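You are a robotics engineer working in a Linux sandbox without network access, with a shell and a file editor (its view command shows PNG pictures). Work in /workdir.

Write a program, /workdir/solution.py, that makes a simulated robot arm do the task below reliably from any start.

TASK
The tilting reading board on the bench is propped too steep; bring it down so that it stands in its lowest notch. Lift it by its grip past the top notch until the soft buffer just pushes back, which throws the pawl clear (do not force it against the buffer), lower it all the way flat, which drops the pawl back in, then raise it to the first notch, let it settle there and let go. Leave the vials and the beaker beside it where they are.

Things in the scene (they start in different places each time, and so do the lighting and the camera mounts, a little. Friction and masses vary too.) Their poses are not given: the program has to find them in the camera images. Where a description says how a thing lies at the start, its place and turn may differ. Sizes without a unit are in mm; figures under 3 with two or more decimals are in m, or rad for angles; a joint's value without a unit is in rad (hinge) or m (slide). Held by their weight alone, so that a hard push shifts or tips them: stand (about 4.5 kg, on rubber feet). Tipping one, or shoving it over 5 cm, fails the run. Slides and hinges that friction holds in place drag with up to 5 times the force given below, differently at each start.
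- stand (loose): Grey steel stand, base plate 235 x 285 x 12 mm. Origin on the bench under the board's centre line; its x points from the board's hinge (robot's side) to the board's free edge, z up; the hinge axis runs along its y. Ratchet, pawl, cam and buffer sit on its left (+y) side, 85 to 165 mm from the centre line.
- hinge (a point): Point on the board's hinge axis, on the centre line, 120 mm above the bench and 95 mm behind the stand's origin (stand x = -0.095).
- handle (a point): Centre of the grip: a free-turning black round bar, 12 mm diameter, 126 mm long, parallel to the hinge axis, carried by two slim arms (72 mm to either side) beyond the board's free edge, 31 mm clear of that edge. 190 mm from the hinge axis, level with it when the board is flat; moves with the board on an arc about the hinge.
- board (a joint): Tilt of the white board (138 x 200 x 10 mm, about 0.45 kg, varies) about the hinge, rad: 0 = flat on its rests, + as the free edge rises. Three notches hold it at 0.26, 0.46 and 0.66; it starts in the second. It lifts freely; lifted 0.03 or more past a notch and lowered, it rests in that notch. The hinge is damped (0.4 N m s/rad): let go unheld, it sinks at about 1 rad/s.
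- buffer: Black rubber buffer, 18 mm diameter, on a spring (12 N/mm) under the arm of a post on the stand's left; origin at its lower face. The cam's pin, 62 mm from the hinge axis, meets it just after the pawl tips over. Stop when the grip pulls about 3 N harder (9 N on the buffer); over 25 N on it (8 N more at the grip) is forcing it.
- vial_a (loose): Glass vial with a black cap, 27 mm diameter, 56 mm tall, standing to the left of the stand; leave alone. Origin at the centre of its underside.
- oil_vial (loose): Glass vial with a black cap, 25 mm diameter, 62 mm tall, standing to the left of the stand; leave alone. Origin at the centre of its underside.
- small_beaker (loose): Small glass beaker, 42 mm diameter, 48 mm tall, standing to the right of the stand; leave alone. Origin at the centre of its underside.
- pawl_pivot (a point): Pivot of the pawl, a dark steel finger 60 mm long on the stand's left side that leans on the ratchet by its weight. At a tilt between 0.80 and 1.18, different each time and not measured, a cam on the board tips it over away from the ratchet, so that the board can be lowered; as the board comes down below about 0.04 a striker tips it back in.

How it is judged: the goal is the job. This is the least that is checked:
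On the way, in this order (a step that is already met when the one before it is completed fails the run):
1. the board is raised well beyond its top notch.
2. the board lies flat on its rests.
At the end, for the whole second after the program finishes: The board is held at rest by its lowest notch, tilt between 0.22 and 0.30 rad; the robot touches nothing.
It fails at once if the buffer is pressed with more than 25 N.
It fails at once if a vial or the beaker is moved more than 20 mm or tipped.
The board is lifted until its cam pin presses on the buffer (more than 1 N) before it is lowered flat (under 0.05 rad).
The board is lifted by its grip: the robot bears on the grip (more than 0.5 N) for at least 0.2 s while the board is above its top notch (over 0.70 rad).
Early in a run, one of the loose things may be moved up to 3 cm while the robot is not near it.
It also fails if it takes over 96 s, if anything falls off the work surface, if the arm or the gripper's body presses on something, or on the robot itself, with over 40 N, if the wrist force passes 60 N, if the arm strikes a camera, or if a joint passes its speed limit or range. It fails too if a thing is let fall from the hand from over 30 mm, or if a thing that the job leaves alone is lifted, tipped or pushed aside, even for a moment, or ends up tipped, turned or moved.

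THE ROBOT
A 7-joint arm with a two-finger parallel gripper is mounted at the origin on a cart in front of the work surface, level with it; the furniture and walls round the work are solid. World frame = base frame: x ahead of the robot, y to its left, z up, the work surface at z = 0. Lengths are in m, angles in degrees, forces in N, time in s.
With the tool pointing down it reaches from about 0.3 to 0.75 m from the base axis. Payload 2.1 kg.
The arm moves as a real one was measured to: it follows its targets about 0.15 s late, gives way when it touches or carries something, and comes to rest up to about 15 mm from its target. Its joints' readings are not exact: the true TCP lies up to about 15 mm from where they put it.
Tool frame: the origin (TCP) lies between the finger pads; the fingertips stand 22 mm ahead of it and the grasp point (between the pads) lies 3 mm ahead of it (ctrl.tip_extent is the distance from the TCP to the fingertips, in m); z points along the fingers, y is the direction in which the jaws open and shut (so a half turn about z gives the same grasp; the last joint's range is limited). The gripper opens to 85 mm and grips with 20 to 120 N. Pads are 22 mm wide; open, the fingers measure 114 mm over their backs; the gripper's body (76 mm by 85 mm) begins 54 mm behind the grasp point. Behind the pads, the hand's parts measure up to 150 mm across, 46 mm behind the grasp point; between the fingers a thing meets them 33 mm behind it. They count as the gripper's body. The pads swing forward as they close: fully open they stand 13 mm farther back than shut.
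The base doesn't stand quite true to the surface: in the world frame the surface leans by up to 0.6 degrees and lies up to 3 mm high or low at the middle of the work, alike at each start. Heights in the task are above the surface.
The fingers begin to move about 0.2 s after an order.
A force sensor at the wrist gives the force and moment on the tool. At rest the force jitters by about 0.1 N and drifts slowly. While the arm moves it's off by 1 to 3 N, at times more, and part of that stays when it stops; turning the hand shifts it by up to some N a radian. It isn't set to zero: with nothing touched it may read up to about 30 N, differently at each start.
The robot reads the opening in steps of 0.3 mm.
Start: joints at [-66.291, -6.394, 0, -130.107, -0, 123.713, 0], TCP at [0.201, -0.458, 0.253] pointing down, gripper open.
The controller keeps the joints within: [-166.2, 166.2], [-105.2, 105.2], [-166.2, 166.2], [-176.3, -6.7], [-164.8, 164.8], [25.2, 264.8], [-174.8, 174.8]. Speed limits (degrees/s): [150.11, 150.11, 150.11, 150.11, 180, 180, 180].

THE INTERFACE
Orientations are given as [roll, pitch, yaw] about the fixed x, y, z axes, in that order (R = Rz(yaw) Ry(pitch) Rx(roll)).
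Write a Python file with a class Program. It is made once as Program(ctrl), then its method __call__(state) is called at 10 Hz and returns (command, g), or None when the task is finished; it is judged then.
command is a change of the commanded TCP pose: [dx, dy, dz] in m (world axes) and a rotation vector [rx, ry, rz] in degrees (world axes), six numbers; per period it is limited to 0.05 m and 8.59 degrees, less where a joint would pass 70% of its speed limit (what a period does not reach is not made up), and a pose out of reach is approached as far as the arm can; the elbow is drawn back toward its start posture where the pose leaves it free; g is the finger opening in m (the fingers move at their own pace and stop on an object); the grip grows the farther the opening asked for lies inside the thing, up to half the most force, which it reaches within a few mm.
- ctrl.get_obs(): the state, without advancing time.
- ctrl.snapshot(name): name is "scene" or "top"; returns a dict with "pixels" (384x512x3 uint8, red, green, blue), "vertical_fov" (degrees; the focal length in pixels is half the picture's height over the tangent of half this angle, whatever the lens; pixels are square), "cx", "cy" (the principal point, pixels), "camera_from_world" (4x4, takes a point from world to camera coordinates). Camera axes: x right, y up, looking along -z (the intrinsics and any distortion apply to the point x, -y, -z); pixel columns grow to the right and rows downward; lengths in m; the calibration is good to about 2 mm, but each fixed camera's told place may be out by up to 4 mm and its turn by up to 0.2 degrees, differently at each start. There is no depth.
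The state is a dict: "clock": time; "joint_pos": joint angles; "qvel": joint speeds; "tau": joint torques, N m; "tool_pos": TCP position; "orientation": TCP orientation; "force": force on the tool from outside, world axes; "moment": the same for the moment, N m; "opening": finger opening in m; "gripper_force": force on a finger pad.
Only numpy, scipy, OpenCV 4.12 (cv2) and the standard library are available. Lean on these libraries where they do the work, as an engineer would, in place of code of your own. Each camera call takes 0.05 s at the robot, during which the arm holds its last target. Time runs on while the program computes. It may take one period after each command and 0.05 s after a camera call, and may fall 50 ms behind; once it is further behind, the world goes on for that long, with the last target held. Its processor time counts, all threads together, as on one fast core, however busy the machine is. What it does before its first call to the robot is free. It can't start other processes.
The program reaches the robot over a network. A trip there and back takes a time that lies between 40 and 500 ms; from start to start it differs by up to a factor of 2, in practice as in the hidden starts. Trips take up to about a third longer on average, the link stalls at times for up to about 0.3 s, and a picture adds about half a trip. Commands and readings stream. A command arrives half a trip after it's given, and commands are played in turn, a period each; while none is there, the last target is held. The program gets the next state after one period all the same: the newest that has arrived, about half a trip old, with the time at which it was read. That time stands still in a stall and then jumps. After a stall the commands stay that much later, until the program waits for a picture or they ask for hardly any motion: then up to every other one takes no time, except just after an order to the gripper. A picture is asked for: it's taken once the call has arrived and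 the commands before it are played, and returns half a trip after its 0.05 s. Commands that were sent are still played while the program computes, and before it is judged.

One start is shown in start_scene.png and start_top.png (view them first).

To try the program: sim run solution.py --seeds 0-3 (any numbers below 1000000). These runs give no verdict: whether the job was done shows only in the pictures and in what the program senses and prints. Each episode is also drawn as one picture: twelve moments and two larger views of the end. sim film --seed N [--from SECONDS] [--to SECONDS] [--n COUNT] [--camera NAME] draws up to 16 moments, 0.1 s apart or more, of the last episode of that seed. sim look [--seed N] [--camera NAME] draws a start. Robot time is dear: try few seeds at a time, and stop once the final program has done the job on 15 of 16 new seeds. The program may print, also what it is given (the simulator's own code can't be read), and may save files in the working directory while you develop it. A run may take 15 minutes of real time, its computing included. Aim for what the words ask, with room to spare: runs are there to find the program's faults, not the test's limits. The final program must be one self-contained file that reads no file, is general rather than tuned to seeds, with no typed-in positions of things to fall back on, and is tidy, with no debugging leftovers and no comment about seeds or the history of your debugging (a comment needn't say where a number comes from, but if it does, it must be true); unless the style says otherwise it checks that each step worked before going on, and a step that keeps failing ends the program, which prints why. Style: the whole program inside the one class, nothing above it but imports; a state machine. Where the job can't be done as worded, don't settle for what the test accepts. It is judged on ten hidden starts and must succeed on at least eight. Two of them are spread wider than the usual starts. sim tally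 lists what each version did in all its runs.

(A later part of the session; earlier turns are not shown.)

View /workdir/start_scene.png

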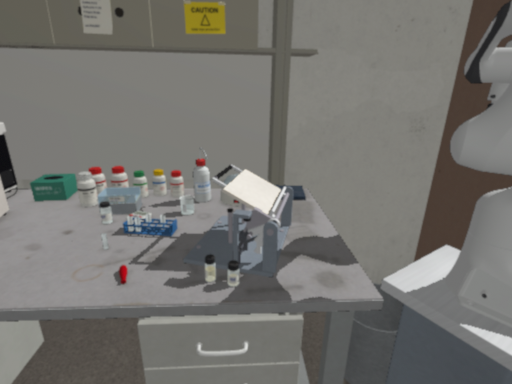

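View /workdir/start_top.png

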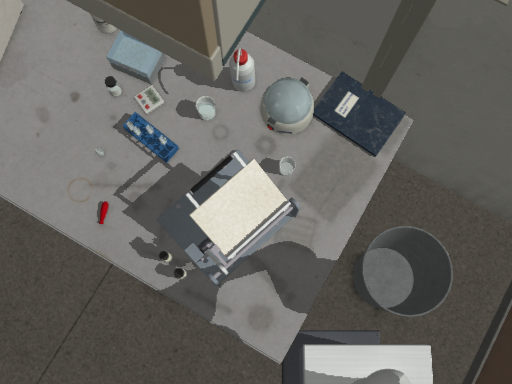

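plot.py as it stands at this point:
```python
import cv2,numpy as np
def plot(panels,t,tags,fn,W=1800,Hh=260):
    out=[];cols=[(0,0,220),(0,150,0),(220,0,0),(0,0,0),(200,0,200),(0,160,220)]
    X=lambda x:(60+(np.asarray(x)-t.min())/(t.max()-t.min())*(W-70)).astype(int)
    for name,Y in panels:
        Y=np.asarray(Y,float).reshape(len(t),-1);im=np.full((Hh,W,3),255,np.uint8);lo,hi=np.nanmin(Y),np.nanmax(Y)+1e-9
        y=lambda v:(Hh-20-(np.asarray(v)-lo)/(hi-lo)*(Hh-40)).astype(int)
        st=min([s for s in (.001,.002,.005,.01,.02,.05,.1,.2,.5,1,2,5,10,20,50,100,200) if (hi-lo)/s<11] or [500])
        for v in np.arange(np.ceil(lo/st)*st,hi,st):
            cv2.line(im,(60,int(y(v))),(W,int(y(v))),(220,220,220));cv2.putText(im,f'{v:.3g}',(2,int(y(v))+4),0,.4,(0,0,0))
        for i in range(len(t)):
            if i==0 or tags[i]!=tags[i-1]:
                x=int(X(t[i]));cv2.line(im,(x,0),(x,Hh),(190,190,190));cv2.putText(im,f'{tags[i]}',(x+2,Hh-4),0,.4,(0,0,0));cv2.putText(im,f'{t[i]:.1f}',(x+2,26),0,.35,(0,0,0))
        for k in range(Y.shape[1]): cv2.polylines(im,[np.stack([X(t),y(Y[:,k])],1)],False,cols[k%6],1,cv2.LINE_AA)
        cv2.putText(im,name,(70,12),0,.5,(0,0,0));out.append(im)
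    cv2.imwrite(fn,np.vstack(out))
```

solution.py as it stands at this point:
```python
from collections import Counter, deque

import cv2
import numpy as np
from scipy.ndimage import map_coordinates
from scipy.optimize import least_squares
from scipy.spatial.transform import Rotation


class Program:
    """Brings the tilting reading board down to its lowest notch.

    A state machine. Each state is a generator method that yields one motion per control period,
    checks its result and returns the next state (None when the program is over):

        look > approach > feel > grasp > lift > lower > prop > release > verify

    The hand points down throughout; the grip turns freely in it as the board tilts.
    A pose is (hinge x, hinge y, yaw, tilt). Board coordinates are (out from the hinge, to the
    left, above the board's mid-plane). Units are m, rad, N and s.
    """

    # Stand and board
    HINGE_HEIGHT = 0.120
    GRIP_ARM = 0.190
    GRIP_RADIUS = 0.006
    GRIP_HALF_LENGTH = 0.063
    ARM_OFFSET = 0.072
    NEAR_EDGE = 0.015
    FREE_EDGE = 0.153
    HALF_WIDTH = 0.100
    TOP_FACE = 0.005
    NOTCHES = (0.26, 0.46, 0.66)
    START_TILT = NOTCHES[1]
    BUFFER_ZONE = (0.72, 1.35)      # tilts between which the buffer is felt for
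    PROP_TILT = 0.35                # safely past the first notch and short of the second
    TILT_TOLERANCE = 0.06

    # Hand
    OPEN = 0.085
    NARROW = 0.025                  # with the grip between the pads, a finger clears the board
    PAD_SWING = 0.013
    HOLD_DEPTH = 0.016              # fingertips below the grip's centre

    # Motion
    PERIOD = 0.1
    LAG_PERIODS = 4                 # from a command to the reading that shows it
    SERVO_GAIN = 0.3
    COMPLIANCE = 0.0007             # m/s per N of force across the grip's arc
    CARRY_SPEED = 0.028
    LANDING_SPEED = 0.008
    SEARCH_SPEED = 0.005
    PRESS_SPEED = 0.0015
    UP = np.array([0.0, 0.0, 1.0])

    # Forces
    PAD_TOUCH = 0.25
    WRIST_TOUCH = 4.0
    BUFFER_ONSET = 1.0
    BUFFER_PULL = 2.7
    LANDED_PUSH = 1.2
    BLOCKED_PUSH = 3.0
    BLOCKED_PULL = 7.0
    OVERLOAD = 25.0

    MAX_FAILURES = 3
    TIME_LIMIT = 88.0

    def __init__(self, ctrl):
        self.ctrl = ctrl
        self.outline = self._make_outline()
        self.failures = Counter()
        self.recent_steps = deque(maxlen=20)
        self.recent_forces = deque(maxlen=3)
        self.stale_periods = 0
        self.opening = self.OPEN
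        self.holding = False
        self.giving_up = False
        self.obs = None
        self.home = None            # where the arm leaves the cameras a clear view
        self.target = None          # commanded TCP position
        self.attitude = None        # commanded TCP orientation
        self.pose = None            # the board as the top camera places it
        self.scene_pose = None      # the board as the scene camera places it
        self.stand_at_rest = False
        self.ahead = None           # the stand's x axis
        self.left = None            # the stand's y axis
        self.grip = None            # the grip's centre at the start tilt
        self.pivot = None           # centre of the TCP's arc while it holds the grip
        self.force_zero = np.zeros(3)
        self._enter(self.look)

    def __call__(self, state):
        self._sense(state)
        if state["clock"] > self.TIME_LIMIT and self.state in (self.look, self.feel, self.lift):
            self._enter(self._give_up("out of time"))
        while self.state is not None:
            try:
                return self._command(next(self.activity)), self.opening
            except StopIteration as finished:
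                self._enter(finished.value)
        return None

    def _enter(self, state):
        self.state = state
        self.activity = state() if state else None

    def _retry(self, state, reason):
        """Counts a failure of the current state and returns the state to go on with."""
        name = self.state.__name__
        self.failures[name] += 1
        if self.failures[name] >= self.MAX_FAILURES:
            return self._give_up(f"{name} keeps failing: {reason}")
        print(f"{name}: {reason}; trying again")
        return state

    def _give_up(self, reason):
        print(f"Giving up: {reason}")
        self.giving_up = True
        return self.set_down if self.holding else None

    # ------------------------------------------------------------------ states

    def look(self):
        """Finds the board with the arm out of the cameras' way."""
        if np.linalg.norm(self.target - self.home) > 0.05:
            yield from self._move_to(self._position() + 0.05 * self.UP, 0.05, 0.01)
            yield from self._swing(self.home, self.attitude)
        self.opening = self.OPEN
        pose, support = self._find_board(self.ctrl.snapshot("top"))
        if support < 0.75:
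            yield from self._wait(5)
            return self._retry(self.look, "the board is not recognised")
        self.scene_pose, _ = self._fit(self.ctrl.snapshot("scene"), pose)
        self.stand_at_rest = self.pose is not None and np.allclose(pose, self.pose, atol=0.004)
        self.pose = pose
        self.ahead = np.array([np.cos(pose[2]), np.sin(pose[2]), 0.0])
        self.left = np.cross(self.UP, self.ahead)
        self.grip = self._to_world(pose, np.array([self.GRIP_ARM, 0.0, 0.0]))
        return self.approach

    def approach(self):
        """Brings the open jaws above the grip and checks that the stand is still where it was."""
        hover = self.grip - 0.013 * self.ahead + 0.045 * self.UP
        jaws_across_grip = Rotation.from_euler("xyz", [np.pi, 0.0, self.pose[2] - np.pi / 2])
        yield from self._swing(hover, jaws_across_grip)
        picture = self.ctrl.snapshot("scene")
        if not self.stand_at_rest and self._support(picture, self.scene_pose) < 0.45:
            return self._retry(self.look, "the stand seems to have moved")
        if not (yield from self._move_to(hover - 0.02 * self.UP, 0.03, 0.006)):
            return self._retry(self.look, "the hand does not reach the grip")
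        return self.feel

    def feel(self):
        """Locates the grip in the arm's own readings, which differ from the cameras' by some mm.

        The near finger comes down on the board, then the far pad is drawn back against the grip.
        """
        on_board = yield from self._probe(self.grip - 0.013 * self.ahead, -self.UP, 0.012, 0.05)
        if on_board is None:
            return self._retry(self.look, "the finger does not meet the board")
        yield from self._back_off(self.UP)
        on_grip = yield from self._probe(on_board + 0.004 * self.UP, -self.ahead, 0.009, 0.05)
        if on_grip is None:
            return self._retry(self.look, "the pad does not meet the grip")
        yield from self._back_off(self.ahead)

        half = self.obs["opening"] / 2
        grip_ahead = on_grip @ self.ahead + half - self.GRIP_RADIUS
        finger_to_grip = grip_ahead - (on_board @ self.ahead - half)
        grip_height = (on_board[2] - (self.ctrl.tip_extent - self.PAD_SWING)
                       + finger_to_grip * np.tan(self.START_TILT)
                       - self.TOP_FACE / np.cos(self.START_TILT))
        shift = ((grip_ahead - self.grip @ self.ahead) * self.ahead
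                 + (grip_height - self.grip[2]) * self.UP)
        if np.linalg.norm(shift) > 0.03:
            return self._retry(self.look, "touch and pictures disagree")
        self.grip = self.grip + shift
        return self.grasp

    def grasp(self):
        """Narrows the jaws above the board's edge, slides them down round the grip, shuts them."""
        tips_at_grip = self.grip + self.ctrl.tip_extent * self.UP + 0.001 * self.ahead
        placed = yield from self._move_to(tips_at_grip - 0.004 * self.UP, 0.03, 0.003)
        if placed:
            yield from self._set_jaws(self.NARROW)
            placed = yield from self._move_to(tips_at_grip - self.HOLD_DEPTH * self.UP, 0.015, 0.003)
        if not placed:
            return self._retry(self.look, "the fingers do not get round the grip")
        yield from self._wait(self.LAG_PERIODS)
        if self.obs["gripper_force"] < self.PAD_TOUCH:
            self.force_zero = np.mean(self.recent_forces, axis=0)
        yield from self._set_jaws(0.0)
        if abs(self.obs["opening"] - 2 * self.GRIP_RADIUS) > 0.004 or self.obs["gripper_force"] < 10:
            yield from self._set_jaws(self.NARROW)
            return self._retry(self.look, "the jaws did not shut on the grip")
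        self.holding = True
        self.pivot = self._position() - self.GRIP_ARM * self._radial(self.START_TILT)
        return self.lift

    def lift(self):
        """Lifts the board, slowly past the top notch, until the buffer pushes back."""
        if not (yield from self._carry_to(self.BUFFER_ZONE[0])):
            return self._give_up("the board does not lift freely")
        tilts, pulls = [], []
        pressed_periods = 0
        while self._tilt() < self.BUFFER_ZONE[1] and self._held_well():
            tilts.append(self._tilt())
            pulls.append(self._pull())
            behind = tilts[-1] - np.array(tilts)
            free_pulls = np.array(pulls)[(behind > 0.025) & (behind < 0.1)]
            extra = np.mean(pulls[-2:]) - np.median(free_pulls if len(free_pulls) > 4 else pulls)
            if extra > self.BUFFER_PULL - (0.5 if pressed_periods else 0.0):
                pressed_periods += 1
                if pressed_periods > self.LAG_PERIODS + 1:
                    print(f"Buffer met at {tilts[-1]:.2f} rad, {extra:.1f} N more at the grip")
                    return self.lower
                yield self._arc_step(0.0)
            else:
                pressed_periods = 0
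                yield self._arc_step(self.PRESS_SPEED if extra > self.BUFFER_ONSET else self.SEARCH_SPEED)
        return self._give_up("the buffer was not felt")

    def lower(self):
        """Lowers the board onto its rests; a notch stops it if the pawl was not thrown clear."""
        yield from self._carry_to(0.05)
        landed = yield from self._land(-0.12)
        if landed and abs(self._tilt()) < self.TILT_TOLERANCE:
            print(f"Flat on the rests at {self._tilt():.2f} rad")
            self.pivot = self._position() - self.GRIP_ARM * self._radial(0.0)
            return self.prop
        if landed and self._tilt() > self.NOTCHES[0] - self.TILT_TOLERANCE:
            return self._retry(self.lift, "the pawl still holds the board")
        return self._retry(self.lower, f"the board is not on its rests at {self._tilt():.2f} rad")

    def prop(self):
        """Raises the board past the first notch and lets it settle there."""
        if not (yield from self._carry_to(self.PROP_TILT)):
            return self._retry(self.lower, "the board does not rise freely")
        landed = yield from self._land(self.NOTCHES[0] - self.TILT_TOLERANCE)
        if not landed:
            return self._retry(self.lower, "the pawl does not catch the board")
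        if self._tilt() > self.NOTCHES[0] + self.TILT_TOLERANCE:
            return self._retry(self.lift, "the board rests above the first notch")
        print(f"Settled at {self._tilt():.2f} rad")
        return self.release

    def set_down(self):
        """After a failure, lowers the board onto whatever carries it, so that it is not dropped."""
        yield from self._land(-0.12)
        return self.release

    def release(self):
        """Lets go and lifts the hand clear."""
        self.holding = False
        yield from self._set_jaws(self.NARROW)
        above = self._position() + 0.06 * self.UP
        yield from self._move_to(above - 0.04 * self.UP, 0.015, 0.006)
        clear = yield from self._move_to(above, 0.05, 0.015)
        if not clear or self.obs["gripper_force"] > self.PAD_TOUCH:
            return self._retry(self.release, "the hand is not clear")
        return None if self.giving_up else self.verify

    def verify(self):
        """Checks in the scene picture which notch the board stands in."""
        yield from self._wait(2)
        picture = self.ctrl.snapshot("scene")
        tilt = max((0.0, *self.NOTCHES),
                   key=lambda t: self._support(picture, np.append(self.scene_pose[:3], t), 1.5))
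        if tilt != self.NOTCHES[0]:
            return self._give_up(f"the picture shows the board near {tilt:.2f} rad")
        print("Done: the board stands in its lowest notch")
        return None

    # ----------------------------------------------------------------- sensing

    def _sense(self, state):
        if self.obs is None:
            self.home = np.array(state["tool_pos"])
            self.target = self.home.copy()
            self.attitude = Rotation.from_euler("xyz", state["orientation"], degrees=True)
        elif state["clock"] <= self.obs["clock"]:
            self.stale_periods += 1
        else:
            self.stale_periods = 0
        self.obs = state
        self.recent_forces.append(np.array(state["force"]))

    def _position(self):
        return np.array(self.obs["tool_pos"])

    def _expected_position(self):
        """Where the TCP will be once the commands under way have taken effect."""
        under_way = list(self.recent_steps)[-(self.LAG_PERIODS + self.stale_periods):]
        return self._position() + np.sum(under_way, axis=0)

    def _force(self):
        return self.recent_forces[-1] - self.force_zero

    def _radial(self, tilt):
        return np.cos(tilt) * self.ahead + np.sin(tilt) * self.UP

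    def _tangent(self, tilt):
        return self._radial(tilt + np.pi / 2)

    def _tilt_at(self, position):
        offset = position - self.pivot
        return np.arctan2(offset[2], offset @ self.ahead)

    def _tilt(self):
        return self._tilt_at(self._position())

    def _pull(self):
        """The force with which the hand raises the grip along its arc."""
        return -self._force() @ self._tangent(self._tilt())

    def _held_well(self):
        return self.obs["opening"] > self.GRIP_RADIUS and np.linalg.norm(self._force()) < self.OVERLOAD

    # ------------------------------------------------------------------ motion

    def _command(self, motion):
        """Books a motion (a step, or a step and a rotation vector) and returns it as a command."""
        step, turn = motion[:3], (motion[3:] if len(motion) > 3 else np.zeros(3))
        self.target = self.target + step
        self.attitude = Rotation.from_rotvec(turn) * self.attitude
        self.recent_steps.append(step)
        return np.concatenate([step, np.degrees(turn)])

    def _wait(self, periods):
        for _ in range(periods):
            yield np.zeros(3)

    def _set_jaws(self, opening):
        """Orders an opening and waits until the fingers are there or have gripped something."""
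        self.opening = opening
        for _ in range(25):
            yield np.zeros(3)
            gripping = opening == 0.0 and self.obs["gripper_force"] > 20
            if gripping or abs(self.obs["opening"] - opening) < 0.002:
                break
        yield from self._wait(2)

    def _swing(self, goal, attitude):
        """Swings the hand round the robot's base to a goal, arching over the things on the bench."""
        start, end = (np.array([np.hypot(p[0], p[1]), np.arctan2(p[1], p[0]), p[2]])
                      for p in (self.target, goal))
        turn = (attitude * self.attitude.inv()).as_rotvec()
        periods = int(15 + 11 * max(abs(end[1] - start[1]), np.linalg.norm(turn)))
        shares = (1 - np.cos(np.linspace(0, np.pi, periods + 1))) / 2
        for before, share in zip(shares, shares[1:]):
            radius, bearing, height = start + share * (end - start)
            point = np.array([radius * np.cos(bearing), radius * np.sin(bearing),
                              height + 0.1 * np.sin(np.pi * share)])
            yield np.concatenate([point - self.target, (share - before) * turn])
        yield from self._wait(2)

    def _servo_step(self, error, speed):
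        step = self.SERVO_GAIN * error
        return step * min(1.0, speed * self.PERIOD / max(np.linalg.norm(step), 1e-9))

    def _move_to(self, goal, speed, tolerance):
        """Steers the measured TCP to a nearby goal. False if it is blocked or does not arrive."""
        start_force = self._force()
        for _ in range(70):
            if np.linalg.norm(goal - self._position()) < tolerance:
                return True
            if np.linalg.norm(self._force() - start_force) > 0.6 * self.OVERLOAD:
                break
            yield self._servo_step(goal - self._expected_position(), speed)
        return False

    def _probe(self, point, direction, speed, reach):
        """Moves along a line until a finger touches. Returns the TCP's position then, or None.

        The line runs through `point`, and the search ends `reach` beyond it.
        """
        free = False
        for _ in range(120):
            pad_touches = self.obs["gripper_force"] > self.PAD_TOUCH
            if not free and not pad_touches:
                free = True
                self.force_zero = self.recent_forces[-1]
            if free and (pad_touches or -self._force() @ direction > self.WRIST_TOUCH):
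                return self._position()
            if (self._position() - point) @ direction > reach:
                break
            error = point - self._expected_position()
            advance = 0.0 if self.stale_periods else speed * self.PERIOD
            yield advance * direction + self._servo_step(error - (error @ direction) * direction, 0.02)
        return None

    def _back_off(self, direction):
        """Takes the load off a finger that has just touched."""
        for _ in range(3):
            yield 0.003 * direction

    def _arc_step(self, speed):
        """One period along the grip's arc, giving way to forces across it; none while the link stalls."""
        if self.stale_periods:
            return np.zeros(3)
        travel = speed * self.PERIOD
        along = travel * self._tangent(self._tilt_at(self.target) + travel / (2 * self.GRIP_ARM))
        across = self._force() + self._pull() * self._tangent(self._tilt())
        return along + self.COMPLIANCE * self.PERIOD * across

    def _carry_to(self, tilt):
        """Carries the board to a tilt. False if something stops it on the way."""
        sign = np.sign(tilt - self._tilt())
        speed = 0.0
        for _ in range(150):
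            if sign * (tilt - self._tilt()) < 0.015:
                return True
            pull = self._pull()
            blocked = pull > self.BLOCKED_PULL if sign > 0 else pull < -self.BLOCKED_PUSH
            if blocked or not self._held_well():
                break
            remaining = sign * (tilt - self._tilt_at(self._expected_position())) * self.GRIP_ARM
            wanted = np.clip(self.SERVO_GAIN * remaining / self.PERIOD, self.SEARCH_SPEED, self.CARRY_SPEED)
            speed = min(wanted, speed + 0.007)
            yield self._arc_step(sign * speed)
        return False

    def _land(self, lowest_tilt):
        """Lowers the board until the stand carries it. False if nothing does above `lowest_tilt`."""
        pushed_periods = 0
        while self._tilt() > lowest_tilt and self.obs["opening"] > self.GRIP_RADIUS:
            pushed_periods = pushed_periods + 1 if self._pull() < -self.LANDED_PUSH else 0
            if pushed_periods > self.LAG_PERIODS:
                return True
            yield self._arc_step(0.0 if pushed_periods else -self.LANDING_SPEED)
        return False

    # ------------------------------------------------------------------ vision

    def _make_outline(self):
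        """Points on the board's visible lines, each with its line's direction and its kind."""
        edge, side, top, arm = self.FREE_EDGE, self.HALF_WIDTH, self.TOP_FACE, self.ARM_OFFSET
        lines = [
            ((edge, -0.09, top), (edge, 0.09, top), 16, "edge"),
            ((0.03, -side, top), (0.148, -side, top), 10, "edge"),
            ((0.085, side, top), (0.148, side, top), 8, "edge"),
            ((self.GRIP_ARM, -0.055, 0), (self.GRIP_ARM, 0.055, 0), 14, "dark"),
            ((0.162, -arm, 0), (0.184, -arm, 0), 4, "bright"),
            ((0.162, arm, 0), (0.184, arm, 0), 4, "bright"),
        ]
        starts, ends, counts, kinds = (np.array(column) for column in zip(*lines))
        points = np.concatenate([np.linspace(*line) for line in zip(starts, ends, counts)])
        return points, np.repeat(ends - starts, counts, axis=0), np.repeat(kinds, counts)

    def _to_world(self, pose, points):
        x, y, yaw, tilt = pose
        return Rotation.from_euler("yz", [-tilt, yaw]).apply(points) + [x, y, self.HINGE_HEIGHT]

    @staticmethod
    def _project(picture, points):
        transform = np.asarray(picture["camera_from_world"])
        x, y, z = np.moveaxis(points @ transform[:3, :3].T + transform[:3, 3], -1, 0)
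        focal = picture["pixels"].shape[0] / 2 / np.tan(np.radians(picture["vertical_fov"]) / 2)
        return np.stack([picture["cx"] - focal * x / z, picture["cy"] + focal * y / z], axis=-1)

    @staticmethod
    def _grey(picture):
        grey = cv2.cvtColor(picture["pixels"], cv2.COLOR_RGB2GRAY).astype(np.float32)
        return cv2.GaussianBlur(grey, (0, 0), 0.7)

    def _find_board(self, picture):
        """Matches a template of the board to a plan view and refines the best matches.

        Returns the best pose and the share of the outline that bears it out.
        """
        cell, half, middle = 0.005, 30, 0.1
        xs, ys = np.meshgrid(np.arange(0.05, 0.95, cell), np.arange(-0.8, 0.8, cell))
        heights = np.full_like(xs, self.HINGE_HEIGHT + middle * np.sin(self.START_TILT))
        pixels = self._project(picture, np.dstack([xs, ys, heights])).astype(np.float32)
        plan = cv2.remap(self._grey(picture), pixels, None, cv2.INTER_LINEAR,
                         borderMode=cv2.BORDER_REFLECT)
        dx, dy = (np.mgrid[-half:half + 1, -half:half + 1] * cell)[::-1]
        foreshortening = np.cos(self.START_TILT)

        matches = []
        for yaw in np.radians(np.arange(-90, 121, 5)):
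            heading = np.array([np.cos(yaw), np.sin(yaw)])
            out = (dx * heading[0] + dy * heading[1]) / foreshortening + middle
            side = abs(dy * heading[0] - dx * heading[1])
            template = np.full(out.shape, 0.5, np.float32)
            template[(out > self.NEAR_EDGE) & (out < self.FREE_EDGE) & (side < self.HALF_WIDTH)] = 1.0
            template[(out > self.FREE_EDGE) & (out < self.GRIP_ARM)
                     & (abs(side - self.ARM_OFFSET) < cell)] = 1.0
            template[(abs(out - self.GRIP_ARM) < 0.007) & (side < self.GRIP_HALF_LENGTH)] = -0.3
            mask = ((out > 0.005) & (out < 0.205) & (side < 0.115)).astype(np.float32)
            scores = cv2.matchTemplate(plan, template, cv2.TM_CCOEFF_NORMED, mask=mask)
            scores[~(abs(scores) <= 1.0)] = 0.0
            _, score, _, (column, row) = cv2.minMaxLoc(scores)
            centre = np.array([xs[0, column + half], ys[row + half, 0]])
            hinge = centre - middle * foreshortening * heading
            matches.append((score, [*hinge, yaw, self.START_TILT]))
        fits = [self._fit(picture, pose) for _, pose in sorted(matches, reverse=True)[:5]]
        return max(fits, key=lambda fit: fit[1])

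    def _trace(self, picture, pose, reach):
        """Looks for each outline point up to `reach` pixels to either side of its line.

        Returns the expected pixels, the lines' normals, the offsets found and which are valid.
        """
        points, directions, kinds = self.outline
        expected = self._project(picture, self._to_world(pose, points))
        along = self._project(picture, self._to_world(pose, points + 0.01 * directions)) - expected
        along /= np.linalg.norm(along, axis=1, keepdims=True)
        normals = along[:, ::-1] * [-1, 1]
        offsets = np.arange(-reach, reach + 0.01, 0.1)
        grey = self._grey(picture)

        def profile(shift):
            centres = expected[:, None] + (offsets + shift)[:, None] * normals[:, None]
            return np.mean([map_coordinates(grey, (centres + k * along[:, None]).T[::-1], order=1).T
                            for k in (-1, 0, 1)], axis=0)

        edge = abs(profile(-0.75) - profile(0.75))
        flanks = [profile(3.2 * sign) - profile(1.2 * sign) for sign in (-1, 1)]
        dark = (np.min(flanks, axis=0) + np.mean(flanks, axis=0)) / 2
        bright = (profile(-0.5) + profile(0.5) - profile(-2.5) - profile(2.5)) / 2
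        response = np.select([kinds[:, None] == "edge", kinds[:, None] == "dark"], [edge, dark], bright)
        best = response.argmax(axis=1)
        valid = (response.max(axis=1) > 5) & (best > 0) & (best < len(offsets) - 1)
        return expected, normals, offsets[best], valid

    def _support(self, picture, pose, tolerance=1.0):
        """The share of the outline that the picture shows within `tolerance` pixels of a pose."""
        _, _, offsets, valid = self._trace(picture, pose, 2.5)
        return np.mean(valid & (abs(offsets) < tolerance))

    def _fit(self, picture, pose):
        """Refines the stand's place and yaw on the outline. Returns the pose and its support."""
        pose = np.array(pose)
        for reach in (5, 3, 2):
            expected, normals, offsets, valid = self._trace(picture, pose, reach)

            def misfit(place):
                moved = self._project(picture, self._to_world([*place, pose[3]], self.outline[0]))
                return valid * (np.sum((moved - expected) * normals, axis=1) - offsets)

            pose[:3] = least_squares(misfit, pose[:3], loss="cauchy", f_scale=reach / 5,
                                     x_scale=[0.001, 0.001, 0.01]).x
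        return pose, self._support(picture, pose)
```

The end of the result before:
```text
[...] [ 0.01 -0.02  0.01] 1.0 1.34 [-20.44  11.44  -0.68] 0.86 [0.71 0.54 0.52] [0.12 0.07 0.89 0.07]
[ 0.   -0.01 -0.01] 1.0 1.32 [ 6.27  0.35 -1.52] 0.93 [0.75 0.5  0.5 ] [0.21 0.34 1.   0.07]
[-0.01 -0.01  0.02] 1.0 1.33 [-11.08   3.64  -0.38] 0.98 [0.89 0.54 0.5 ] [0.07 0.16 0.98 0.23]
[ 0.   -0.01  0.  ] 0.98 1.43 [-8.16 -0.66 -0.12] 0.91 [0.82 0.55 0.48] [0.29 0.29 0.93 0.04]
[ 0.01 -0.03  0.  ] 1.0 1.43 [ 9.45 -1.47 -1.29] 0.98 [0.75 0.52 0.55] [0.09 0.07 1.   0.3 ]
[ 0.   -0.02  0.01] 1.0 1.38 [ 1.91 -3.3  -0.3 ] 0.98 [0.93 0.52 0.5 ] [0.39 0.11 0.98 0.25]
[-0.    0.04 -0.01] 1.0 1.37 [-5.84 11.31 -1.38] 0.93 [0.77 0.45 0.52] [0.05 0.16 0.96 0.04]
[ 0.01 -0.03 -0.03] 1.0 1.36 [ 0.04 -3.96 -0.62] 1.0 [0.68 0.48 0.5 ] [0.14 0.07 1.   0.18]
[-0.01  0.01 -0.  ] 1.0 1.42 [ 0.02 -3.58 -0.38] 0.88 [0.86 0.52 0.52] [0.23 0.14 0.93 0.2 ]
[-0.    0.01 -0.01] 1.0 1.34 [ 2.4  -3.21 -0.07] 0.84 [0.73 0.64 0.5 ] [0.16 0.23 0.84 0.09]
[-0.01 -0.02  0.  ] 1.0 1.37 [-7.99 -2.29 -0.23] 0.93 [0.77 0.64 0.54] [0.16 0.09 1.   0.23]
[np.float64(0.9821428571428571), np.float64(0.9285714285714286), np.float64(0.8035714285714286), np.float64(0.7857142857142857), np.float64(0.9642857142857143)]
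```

```bash
cd /workdir; python3 - <<'E'
s=open('solution.py').read()
s=s.replace("self.scene_pose, _ = self._fit(","self.scene_pose, self.scene_support = self._fit(")
s=s.replace("        self.stand_at_rest = False\n","        self.scene_support = None\n        self.stand_at_rest = False\n")
s=s.replace("""        picture = self.ctrl.snapshot("scene")
        if not self.stand_at_rest and self._support(picture, self.scene_pose) < 0.45:""","""        support = self._support(self.ctrl.snapshot("scene"), self.scene_pose)
        if support < 0.75 * self.scene_support and not self.stand_at_rest:""")
open('solution.py','w').write(s)
E
cat > wrap.txt <<'E'


import pickle, time
Base = Program
class Rec:
    def __init__(s, c, o): s.c=c; s.o=o; s.tip_extent=c.tip_extent
    def snapshot(s, n):
        p=s.c.snapshot(n); s.o.pics.append((n,s.o.state.__name__,s.o.obs['clock'],p)); return p
class Program(Base):
    def __init__(s, c):
        s.log=[]; s.pics=[]; s.fn=f'logs/r_{time.time():.3f}.pkl'; print('LOG',s.fn)
        Base.__init__(s, Rec(c,s))
    def dump(s): pickle.dump((s.log,s.pics),open(s.fn,'wb'))
    def _enter(s, st):
        if s.obs: print(f"  [{s.obs['clock']:.1f}] {st.__name__ if st else None}", (s.grip*1e3).round(1) if st and st.__name__ in('approach','grasp') else '', round(np.degrees(s.pose[2]),1) if st and st.__name__=='approach' else '')
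        Base._enter(s, st)
    def __call__(s, st):
        r=Base.__call__(s, st)
        h=s.pivot is not None
        s.log.append(dict(st,cmd=s.target.copy(),tag=s.state.__name__ if s.state else 'end',pose=s.pose,sp=s.scene_pose,grip=s.grip,f0=s.force_zero,tilt=s._tilt() if h else np.nan,pull=s._pull() if h else np.nan,g=s.opening))
        if r is None or len(s.log)%100==0: s.dump()
        return r
E
cat > run.sh <<'E'
cat solution.py wrap.txt > dev.py; sim run dev.py --seeds $1 | tee -a runs.txt
E
cat > a2.py <<'E'
import sys,pickle,glob,numpy as np;from plot import plot
fn=sys.argv[1] if sys.argv[1].endswith('pkl') else sorted(glob.glob('logs/r_*'))[int(sys.argv[1])]
L,pics=pickle.load(open(fn,'rb'));t0=float(sys.argv[2]) if len(sys.argv)>2 else 4.5;t1=float(sys.argv[3]) if len(sys.argv)>3 else 999
yaw=L[-1]['pose'][2];H=L[-1]['grip'];L=[l for l in L if t0<l['clock']<t1]
A=lambda k:np.array([l[k] for l in L]);B=np.array([[np.cos(yaw),np.sin(yaw),0],[-np.sin(yaw),np.cos(yaw),0],[0,0,1]])
F=(A('force')-L[-1]['f0'])@B.T;th=np.nan_to_num(A('tilt'),nan=.46)
plot([('pos',np.clip((A('tool_pos')-H)@B.T*1e3,-40,40)),('tilt',th),('pos-cmd',np.clip((A('tool_pos')-A('cmd'))@B.T*1e3,-25,25)),('pull',np.nan_to_num(A('pull'))),('Frad,Fside,Fz',np.c_[F[:,0]*np.cos(th)+F[:,2]*np.sin(th),F[:,1],F[:,2]]),('gf,open',np.c_[A('gripper_force'),A('opening')*1e3])],A('clock'),A('tag'),'p.png')
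E
time bash run.sh 0; python3 a2.py -1
```

View /workdir/p.png

```text
seed 0: ran (62.38 s, 0.25 s of it while the program computed)
  peaks (forces smoothed over 0.04 s; joint_speed as a share of its limit): {'wrist_N': 7.23, 'joint_speed': 0.33}
  printed:
    LOG logs/r_1799221505.862.pkl
      [0.0] approach [603.3 241.5 204.4] -1.0
      [5.1] feel  
      [12.6] grasp [606.2 241.5 207.4] 
      [18.0] lift  
    Buffer met at 1.09 rad, 2.8 N more at the grip
      [38.1] lower  
    Flat on the rests at 0.01 rad
      [48.5] prop  
    Settled at 0.24 rad
      [56.8] release  
      [60.5] verify  
    Done: the board stands in its lowest notch
      [60.7] None  
seed 0 drawn, picture: /workdir/pics/film_18_0.png
1 run

real	4m31.041s
user	0m0.078s
sys	0m0.043s
```

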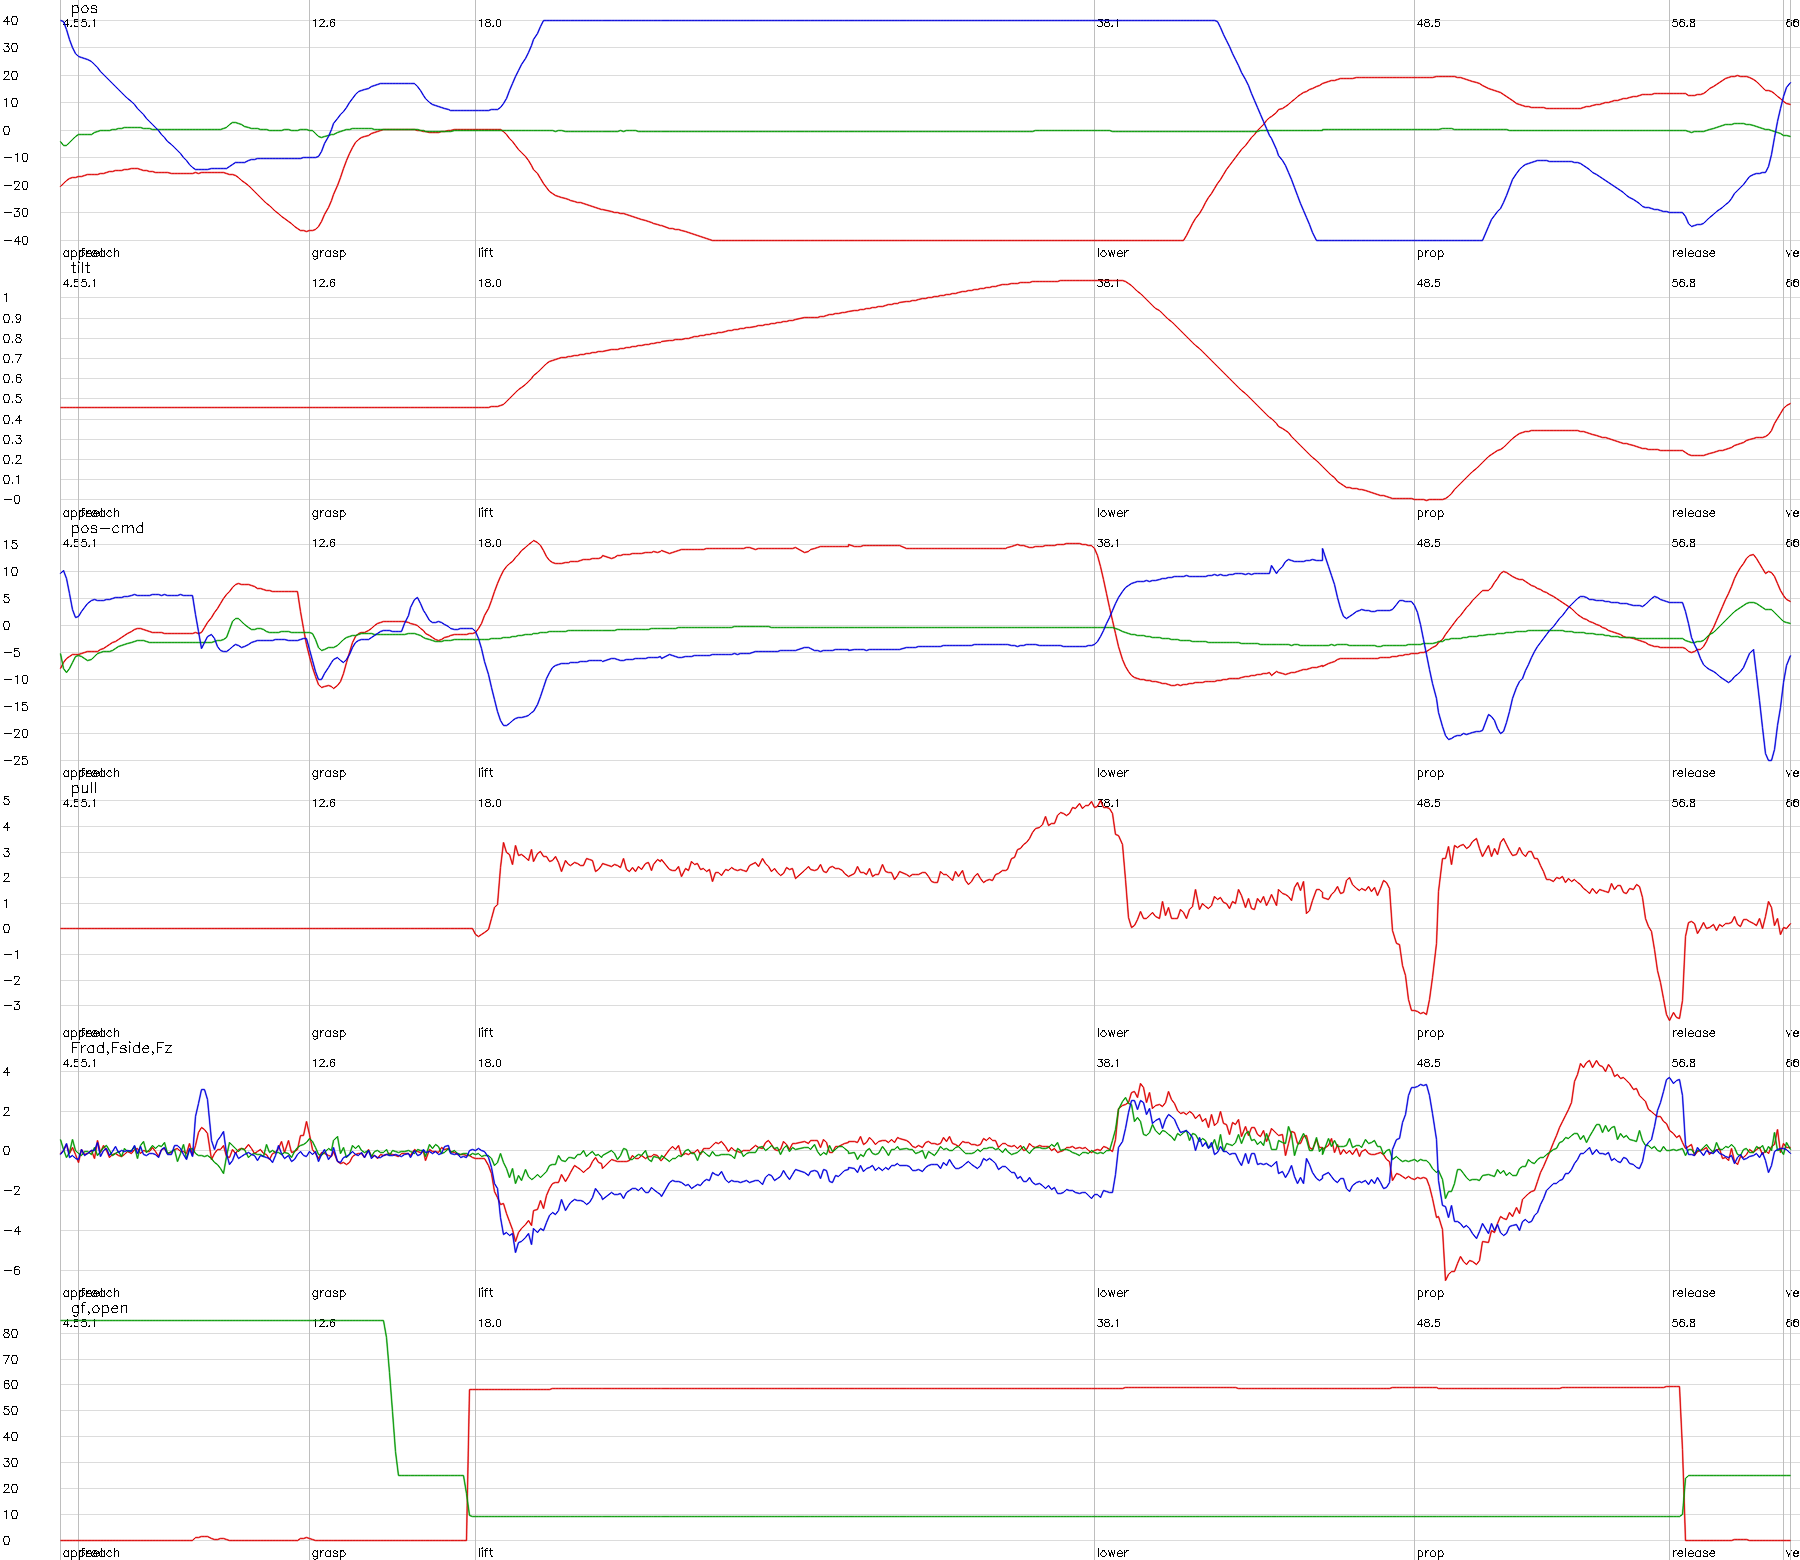

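View /workdir/pics/film_18_0.png

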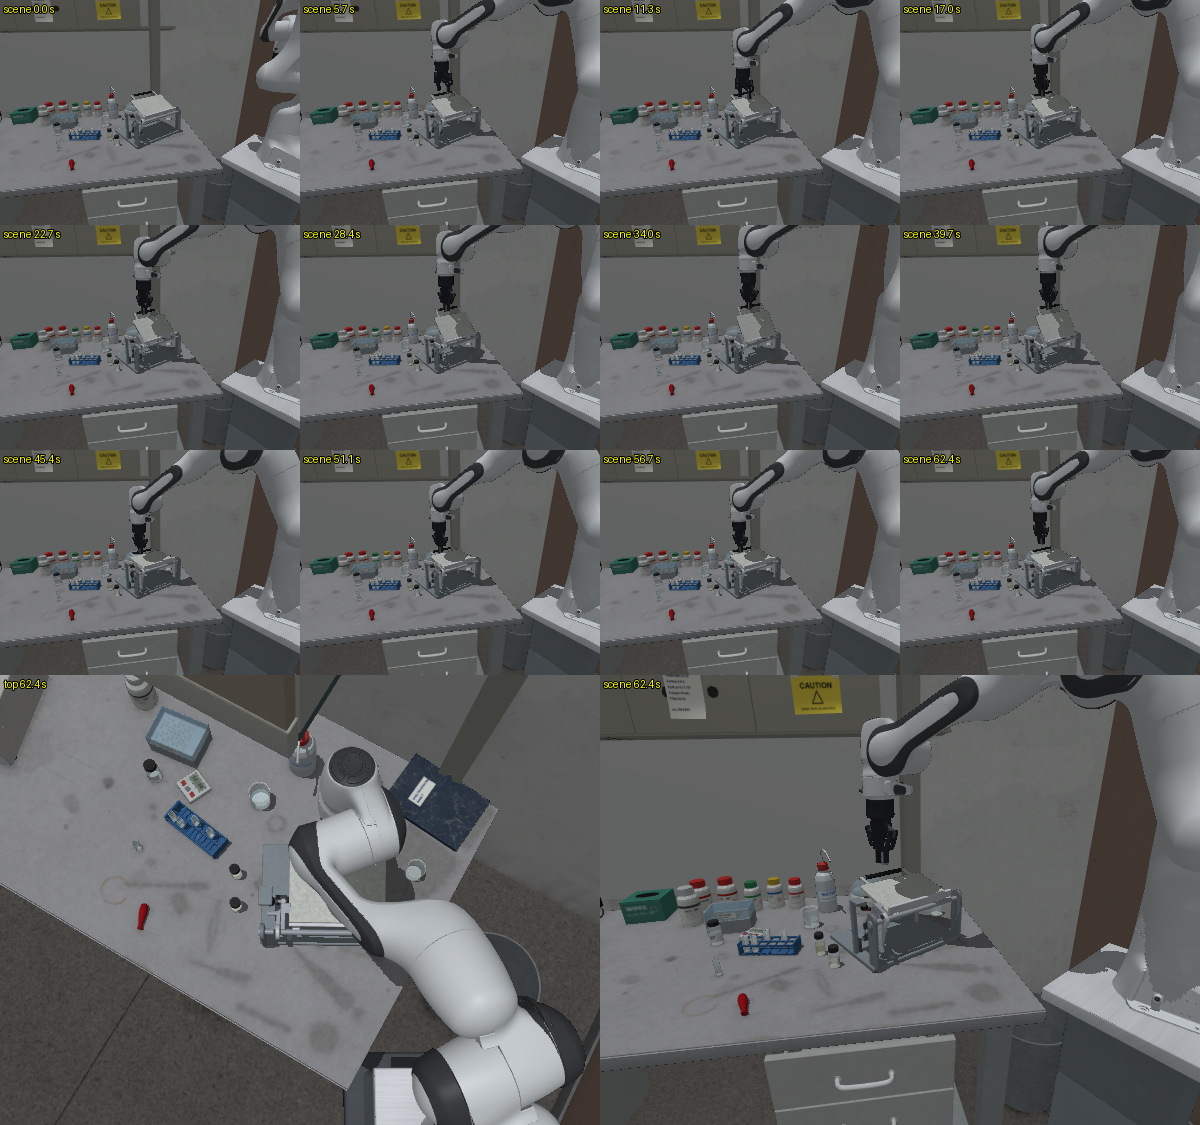

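```bash
cd /workdir; python3 - <<'E'
s=open('solution.py').read()
s=s.replace("PROP_TILT = 0.35 ","PROP_TILT = 0.38 ").replace("TILT_TOLERANCE = 0.06","TILT_TOLERANCE = 0.08")
s=s.replace("""if abs(self.obs["opening"] - 2 * self.GRIP_RADIUS) > 0.004 or self.obs["gripper_force"] < 10:""","""if not 1 < self.obs["opening"] / self.GRIP_RADIUS < 3 or self.obs["gripper_force"] < 10:""")
s=s.replace("(behind > 0.025) & (behind < 0.1)","(behind > 0.04) & (behind < 0.12)")
open('solution.py','w').write(s)
E
cat > a3.py <<'E'
import sys,pickle,glob,numpy as np;from plot import plot
import cv2
ims=[]
for fn in sorted(glob.glob('logs/r_*'))[-int(sys.argv[1]):]:
    L,pics=pickle.load(open(fn,'rb'));yaw=L[-1]['pose'][2];L=[l for l in L if l['clock']>4.5]
    A=lambda k:np.array([l[k] for l in L]);B=np.array([[np.cos(yaw),np.sin(yaw),0],[-np.sin(yaw),np.cos(yaw),0],[0,0,1]])
    F=(A('force')-L[-1]['f0'])@B.T;th=np.nan_to_num(A('tilt'),nan=.46);gf=A('gripper_force')
    plot([(fn+' pull(r) Frad(g) Fside(b) tilt*5(k) pad(m)',np.c_[F[:,0]*np.sin(th)-F[:,2]*np.cos(th),F[:,0]*np.cos(th)+F[:,2]*np.sin(th),F[:,1],th*5,np.where(gf>10,0,gf)])],A('clock'),A('tag'),'p.png',Hh=330);ims.append(cv2.imread('p.png'))
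cv2.imwrite('p.png',np.vstack(ims))
E
time bash run.sh 1-4; python3 a3.py 4
```

View /workdir/p.png

```text
seed 1: ran (63.69 s, 0.24 s of it while the program computed)
  peaks (forces smoothed over 0.04 s; joint_speed as a share of its limit): {'wrist_N': 6.86, 'joint_speed': 0.2}
  printed:
    LOG logs/r_1799221802.158.pkl
      [0.0] approach [475.4 324.7 204.4] 56.6
      [5.4] feel  
      [13.2] grasp [473.2 321.4 207.8] 
      [18.6] lift  
    Buffer met at 1.12 rad, 2.9 N more at the grip
      [38.5] lower  
    Flat on the rests at 0.01 rad
      [49.3] prop  
    Settled at 0.24 rad
      [58.3] release  
      [61.9] verify  
    Done: the board stands in its lowest notch
      [62.1] None  
seed 2: ran (61.55 s, 0.24 s of it while the program computed)
  peaks (forces smoothed over 0.04 s; joint_speed as a share of its limit): {'wrist_N': 7.13, 'joint_speed': 0.27}
  printed:
    LOG logs/r_1799221802.115.pkl
      [0.0] approach [535.9 417.1 204.4] 41.4
      [5.5] feel  
      [13.5] grasp [534.  415.4 208. ] 
      [18.7] lift  
    Buffer met at 1.06 rad, 2.8 N more at the grip
      [36.7] lower  
    Flat on the rests at 0.01 rad
      [46.9] prop  
    Settled at 0.24 rad
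      [55.9] release  
      [59.7] verify  
    Done: the board stands in its lowest notch
      [59.9] None  
seed 3: ran (56.63 s, 0.26 s of it while the program computed)
  peaks (forces smoothed over 0.04 s; joint_speed as a share of its limit): {'wrist_N': 7.02, 'joint_speed': 0.27}
  printed:
    LOG logs/r_1799221802.191.pkl
      [0.0] approach [557.2 378.1 204.4] 32.1
      [5.4] feel  
      [13.0] grasp [560.1 379.9 208. ] 
      [18.3] lift  
    Buffer met at 0.95 rad, 2.8 N more at the grip
      [32.4] lower  
    Flat on the rests at 0.01 rad
      [42.0] prop  
    Settled at 0.24 rad
      [51.0] release  
      [54.8] verify  
    Done: the board stands in its lowest notch
      [55.0] None  
seed 4: ran (86.13 s, 0.51 s of it while the program computed)
  peaks (forces smoothed over 0.04 s; joint_speed as a share of its limit): {'wrist_N': 19.69, 'joint_speed': 0.29}
  printed:
    LOG logs/r_1799221802.178.pkl
      [0.0] approach [581.8 317.2 204.4] 21.3
      [5.3] feel  
      [10.4] grasp [604.1 325.8 215.4] 
    grasp: the fingers do not get round the grip; trying again
      [17.1] look  
      [21.2] approach [581.9 317.2 204.4] 21.3
      [26.5] feel  
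      [33.7] grasp [589.4 320.1 207.5] 
      [39.2] lift  
    Buffer met at 1.13 rad, 2.8 N more at the grip
      [60.4] lower  
    Flat on the rests at 0.01 rad
      [71.3] prop  
    Settled at 0.24 rad
      [80.5] release  
      [84.3] verify  
    Done: the board stands in its lowest notch
      [84.5] None  
seed 1 drawn, picture: /workdir/pics/film_22_1.png
seed 2 drawn, picture: /workdir/pics/film_22_2.png
seed 3 drawn, picture: /workdir/pics/film_22_3.png
seed 4 drawn, picture: /workdir/pics/film_22_4.png
4 run

real	6m30.781s
user	0m0.091s
sys	0m0.055s
```

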